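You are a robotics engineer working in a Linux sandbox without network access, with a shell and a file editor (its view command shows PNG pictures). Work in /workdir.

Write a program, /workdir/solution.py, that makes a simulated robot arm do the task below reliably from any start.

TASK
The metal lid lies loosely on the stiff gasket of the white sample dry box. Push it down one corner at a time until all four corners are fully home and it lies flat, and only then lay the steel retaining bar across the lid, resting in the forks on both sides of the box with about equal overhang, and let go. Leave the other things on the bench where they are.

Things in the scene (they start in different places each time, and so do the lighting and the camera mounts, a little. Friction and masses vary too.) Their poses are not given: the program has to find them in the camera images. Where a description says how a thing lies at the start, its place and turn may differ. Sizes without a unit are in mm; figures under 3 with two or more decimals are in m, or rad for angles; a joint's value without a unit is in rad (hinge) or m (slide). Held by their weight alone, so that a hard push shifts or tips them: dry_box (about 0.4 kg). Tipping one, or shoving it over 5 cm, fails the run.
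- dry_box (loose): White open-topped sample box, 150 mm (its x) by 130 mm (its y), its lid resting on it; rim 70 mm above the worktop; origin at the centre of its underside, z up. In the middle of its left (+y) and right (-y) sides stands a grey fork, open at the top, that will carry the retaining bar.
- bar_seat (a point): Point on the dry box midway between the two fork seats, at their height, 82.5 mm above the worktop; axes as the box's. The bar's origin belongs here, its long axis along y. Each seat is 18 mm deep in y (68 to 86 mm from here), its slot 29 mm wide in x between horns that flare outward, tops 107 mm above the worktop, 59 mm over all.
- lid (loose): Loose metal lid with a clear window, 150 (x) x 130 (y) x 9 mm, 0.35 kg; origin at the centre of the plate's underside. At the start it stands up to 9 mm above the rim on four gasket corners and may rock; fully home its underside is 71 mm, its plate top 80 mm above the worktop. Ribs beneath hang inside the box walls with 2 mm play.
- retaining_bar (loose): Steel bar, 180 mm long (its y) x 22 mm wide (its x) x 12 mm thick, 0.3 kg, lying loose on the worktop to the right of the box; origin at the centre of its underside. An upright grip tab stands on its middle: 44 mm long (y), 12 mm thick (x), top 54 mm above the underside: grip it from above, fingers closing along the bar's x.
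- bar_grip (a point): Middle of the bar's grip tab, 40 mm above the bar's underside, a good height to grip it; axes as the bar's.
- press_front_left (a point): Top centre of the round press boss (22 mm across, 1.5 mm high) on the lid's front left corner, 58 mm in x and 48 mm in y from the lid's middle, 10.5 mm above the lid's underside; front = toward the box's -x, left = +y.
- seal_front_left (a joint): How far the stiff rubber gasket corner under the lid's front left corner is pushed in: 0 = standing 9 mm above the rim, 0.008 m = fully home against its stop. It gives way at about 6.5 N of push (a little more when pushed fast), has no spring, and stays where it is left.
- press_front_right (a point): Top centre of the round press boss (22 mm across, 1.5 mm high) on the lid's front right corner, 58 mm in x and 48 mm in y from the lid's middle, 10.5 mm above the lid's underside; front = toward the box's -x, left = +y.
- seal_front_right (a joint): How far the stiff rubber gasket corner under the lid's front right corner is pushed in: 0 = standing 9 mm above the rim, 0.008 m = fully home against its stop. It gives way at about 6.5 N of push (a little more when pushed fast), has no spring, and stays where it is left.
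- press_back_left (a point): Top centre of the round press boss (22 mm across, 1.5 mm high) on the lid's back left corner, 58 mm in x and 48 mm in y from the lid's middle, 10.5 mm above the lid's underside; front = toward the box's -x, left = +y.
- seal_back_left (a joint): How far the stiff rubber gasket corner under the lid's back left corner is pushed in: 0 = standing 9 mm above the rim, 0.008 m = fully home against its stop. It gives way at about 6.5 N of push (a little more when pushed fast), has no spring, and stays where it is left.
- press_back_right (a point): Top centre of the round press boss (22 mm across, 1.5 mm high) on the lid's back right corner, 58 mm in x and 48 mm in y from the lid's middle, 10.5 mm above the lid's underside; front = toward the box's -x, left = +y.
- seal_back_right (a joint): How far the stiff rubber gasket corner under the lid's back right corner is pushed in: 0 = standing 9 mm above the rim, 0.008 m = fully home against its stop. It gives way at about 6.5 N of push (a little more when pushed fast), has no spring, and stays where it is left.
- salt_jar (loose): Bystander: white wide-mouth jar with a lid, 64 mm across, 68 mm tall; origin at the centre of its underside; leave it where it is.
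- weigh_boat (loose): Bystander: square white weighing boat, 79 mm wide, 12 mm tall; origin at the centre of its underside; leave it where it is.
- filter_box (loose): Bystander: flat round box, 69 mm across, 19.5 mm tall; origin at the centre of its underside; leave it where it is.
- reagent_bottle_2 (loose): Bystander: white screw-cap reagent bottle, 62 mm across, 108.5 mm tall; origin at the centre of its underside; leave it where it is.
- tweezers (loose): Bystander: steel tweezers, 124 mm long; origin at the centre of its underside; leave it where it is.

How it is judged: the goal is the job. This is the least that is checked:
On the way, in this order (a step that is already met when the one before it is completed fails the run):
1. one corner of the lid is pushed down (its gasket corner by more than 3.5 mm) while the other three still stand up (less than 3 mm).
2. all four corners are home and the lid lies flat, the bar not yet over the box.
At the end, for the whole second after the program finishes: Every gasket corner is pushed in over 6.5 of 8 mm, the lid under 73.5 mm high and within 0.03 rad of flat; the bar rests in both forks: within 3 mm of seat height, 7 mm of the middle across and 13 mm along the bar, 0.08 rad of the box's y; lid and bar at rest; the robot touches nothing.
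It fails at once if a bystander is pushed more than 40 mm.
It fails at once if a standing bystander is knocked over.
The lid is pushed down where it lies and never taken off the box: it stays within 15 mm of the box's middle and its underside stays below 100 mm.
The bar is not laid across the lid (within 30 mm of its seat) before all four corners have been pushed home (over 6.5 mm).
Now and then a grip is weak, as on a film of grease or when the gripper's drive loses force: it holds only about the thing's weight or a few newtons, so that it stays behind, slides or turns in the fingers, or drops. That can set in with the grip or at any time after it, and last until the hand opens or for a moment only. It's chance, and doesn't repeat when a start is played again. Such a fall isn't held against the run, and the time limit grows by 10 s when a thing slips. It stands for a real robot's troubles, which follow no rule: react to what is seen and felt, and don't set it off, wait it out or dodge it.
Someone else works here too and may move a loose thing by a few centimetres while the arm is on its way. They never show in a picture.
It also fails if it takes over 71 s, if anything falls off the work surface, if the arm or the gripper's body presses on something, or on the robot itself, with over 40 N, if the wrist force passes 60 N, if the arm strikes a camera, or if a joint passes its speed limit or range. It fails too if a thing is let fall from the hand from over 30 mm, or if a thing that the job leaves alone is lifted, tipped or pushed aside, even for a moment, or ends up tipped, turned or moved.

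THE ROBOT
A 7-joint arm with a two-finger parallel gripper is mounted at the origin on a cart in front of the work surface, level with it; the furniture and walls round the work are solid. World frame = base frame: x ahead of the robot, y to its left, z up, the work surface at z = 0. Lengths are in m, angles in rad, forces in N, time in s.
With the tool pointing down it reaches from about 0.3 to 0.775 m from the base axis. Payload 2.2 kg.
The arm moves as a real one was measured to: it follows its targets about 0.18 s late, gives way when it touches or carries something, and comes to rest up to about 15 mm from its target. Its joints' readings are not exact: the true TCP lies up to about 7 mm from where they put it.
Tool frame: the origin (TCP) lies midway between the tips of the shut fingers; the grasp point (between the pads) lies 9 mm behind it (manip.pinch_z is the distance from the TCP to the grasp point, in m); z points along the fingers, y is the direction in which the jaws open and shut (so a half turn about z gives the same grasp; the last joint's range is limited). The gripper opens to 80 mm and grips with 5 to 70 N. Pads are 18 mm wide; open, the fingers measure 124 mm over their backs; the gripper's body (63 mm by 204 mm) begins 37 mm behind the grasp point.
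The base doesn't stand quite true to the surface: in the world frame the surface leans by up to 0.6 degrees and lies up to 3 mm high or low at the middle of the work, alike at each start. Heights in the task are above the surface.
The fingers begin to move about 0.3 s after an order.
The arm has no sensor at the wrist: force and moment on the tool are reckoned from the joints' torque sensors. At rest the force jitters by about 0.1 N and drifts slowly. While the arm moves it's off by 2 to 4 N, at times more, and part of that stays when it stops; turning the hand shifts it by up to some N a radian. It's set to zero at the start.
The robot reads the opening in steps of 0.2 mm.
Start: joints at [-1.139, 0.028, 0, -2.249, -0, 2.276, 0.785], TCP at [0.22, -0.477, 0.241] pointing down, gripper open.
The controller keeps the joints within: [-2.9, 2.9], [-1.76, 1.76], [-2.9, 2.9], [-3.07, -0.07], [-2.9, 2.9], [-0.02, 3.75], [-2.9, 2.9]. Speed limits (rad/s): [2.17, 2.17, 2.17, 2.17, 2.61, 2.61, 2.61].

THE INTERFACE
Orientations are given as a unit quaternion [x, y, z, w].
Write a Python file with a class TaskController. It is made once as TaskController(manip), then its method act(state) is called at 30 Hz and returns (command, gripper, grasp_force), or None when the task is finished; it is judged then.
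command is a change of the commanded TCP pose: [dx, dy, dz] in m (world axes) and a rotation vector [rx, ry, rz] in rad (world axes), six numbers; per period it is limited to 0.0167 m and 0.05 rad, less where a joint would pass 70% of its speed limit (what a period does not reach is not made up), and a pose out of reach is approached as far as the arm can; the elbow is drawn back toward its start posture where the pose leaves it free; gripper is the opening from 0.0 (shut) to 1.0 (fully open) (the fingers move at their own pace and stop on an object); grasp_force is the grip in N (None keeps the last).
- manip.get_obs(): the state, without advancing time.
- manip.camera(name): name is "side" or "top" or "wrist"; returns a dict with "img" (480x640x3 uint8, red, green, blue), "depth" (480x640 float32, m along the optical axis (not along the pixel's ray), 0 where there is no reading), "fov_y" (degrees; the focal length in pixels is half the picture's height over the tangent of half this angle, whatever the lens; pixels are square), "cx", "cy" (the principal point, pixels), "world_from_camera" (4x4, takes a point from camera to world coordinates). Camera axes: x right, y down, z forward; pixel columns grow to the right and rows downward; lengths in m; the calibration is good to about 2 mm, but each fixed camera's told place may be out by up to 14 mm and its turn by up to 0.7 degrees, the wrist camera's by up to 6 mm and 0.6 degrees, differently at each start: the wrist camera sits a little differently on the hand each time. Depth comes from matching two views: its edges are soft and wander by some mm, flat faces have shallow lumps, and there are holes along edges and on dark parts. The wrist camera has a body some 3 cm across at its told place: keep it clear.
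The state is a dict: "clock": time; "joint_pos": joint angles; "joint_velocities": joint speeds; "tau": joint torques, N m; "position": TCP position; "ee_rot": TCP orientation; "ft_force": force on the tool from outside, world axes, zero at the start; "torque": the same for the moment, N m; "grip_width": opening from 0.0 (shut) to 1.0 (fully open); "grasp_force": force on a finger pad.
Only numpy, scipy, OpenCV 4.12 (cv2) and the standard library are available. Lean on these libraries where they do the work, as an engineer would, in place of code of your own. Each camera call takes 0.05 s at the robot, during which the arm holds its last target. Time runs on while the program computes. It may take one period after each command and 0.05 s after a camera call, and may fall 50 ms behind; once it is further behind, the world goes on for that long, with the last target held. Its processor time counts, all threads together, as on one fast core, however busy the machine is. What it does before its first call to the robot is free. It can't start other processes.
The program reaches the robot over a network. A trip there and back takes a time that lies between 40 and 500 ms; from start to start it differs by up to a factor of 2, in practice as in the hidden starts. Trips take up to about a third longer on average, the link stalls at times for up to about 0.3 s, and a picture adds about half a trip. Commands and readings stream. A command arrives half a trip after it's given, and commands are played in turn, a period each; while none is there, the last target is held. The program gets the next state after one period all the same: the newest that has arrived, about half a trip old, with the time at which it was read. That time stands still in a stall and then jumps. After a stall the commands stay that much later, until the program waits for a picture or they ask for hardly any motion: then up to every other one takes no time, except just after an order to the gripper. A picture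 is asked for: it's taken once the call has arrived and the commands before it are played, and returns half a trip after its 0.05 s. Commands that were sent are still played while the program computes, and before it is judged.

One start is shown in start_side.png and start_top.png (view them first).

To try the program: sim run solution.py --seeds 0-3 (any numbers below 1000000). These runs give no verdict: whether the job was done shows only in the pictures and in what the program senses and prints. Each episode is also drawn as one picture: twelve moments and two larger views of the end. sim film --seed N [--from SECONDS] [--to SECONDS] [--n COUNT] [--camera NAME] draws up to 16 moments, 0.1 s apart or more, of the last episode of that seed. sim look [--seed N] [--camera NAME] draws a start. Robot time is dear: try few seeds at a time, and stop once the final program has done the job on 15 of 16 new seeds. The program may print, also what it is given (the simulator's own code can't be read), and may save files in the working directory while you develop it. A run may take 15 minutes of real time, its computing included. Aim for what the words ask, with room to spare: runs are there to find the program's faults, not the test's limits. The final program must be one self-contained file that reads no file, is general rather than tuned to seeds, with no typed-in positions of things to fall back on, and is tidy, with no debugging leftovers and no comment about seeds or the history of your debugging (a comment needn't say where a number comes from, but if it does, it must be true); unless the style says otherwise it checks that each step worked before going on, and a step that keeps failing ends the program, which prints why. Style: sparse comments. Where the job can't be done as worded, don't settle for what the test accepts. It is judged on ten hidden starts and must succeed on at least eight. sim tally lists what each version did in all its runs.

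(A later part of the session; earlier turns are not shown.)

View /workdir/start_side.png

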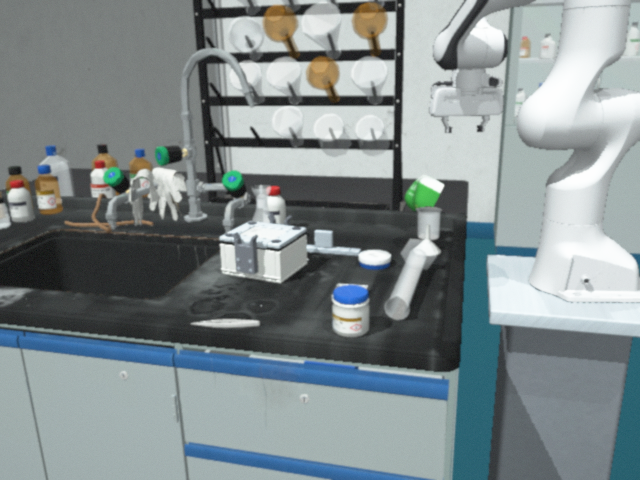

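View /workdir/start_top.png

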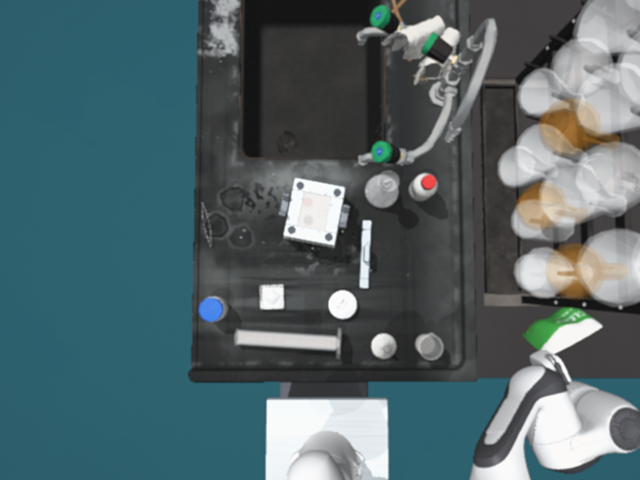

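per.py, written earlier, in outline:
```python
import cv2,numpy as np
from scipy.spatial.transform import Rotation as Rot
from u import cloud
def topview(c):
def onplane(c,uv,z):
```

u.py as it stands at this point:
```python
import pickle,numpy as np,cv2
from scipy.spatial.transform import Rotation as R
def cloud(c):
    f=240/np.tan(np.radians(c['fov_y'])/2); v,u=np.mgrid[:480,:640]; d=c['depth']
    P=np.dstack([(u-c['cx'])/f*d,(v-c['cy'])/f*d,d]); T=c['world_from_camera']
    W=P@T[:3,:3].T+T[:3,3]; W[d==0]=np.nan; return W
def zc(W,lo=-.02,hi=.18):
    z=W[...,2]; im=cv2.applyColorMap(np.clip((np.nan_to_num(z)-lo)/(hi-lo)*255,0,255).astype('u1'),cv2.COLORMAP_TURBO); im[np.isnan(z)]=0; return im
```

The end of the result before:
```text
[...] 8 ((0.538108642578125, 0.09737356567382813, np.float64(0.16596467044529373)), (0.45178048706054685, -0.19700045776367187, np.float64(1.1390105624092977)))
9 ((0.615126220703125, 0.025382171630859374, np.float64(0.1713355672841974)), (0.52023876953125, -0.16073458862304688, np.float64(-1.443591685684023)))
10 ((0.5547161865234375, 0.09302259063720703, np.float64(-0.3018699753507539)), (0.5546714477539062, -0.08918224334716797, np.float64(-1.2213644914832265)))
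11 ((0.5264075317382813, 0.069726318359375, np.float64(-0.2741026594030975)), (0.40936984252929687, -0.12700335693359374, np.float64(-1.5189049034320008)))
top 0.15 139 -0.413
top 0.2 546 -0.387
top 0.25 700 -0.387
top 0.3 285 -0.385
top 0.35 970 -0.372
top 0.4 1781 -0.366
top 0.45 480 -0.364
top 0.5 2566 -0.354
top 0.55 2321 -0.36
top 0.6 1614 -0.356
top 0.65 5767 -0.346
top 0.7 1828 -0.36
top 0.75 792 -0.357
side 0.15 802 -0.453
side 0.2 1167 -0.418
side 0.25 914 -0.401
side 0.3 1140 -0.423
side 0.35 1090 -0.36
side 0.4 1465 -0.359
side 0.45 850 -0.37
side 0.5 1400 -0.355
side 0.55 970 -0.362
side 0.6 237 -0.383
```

```bash
cd /workdir; cat > p1.py <<'E'
import pickle,numpy as np,sys
sys.path.insert(0,'/workdir')
from per import *
def down(y): return Rot.from_euler('z',y)*Rot.from_euler('x',np.pi)
class TaskController:
    def __init__(s,m): s.m=m; s.g=s.run(); s.log=[]; s.pics=[]; s.grip=1.; s.F=40; s.tag=''
    def act(s,st):
        s.st=st
        if not s.log: s.p=st['position'].copy(); s.R=Rot.from_quat(st['ee_rot'])
        c=next(s.g,None)
        s.log.append(dict(st,cp=s.p.copy(),cq=s.R.as_quat(),tag=s.tag))
        if c is None:
            pickle.dump((s.log,s.pics),open('/workdir/d/e%d.pkl'%s.id,'wb')); print(s.id); return None
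        return c,s.grip,s.F
    def wait(s,t):
        for _ in range(int(t*30)): yield np.zeros(6)
    def go(s,p,R=None,T=1,lin=False):
        R=R or s.R; dp=np.array(p)-s.p; dr=(R*s.R.inv()).as_rotvec(); n=int(T*30); u=np.linspace(0,1,n+1)
        for d in np.diff(u if lin else u*u*(3-2*u)):
            s.p=s.p+dp*d; s.R=Rot.from_rotvec(dr*d)*s.R; yield np.r_[dp*d,dr*d]
    def to(s,p,R=None,T=1,n=1):
        yield from s.go(p,R,T); yield from s.wait(.8)
        for _ in range(n):
            yield from s.go(s.p+p-s.st['position'],None,.2); yield from s.wait(.8)
    def pic(s,t,c='wrist'): s.pics.append((t,s.m.camera(c),s.m.get_obs())); return s.pics[-1][1]
    def run(s):
        c=s.pic('top','top'); s.pic('open'); box,bar=coarse(c); s.id=int(box[0]*1000)
        s.grip=0; s.tag='transit'
        yield from s.go([.36,-.2,.27],down(-.3),1.5)
        bx,by,t=box; Rz=Rot.from_euler('z',t)
        yield from s.to(np.array([bx,by,.2]),down(t+np.pi/2),2.2); s.pic('box20')
        for k,(a,b) in enumerate([(-1,1),(1,1),(1,-1),(-1,-1)]):
            p=np.array([bx,by,.115])+Rz.apply([a*.058,b*.048,0]); s.tag='hover%d'%k
            yield from s.to(p,None,1); s.pic(s.tag); f0=s.st['ft_force'][2]; s.tag='press%d'%k
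            while s.st['ft_force'][2]-f0<20 and s.p[2]>.03:
                s.p=s.p-[0,0,.0008]; yield np.array([0,0,-.0008,0,0,0])
            yield from s.wait(.6); s.pic(s.tag)
            yield from s.go([*s.p[:2],.12],None,.7)
        s.tag='look'
        yield from s.to(np.array([bx,by,.16]),None,1,0); s.pic('box16')
        s.grip=1; x,y,t2=bar; psi=t2 if t2>0 else t2+np.pi
        s.tag='tobar'
        yield from s.to(np.array([x,y,.17]),down(psi),2,0); s.pic('bar17')
        yield from s.to(np.array([x,y,.085]),None,1); s.pic('bar8')
        yield from s.to(np.array([x,y,.033]),None,1); s.pic('bar3')
        s.grip=0; s.tag='close'; yield from s.wait(1.5); s.pic('grip'); s.tag='lift'
        yield from s.to(np.array([x,y,.17]),None,1.2,0); s.pic('lift'); s.tag='carry'
        yield from s.to(np.array([bx,by,.16]),down(t+np.pi/2),2); s.pic('over'); s.pic('overtop','top');s.pic('overside','side')
        f0=s.st['ft_force'][2]; s.tag='place'
        while s.st['ft_force'][2]-f0<10 and s.p[2]>.09:
            s.p=s.p-[0,0,.0008]; yield np.array([0,0,-.0008,0,0,0])
        yield from s.wait(.6); s.pic('seated'); s.grip=1; s.tag='open'; yield from s.wait(1)
        yield from s.to(np.array([bx,by,.2]),None,1,0); s.pic('end')
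E
sim run p1.py --seeds 5; sim run p1.py --seeds 8
```

```text
seed 5: ran (62.36 s, 0.13 s of it while the program computed)
  peaks (forces smoothed over 0.04 s; joint_speed as a share of its limit): {'wrist_N': 25.57, 'joint_speed': 0.29}
  printed:
    580
seed 5 drawn, picture: /workdir/pics/film_17_5.png
1 run
seed 8: ran (62.38 s, 0.07 s of it while the program computed)
  peaks (forces smoothed over 0.04 s; joint_speed as a share of its limit): {'wrist_N': 26.82, 'joint_speed': 0.33}; upsets: ['retaining_bar was moved 16 mm at 38.8 s']
  printed:
    538
seed 8 drawn, picture: /workdir/pics/film_18_8.png
1 run
```

View /workdir/pics/film_17_5.png

```bash
cd /workdir; cat > sheet.py <<'E'
import sys
from u import *
log,pics=pickle.load(open(sys.argv[1],'rb')); sel=sys.argv[2].split(',') if len(sys.argv)>2 else None
o=[];o2=[]
for i,(t,c,st) in enumerate(pics):
    if sel and t not in sel and str(i) not in sel: continue
    im=c['img'][...,::-1].copy(); cv2.putText(im,f'{i} {t} {st["clock"]:.1f}',(5,20),0,.7,(0,0,255),2); o.append(im); o2.append(zc(cloud(c),-.01,.15))
for o,n in((o,'m.png'),(o2,'m2.png')):
    while len(o)%3: o.append(o[0]*0)
    cv2.imwrite(n,np.vstack([np.hstack(o[i:i+3]) for i in range(0,len(o),3)]))
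E
python3 sheet.py d/e580.pkl box20,hover0,press0,hover2,box16,bar17,bar8,bar3,lift,over,seated,end
cat > plot.py <<'E'
import cv2,numpy as np
def plot(t,panels,name='pl.png',W=1800,h=260):
    o=[]
    for title,ys in panels:
        im=np.full((h,W,3),255,'u1'); ys=np.atleast_2d(np.array(ys)); lo,hi=ys.min(),ys.max()+1e-9
        X=lambda t_:((t_-t[0])/(t[-1]-t[0])*(W-70)+60); Y=lambda y:(h-15-(y-lo)/(hi-lo)*(h-30))
        for k in np.arange(np.ceil(t[0]),t[-1],max(1,int((t[-1]-t[0])/30))): cv2.line(im,(int(X(k)),0),(int(X(k)),h),(225,)*3); cv2.putText(im,'%d'%k,(int(X(k)),h-2),0,.4,0)
        for y in np.linspace(lo,hi,7): cv2.line(im,(60,int(Y(y))),(W,int(Y(y))),(225,)*3); cv2.putText(im,'%.1f'%y,(0,int(Y(y))),0,.4,0)
        for y,c in zip(ys,[(0,0,255),(0,150,0),(255,0,0),(0,0,0)]): cv2.polylines(im,[np.c_[X(t),Y(y)].astype('i4')],False,c,1,16)
        cv2.putText(im,title,(70,14),0,.5,0); o.append(im)
    cv2.imwrite(name,np.vstack(o))
if __name__=='__main__':
    import sys,pickle
    from scipy.spatial.transform import Rotation as R
    log,_=pickle.load(open(sys.argv[1],'rb')); a,b=map(float,sys.argv[2:4]); log=[l for l in log if a<=l['clock']<=b]
    g=lambda k:np.array([l[k] for l in log]); t=g('clock')
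    plot(t,[('z cmd, meas',np.clip([g('cp')[:,2]*1e3,g('position')[:,2]*1e3],0,float(sys.argv[4]) if len(sys.argv)>4 else 999)),('meas-cmd',np.clip((g('position')-g('cp')).T*1e3,-20,20)),('F',g('ft_force').T),('roterr mrad',np.clip((R.from_quat(g('ee_rot'))*R.from_quat(g('cq')).inv()).as_rotvec().T*1e3,-40,40)),('torque*10',g('torque').T*10),('grip',[g('grip_width')*80,g('grasp_force')])])
E
python3 plot.py d/e580.pkl 0 63 200
```

View /workdir/m.png

View /workdir/m2.png

View /workdir/pl.png

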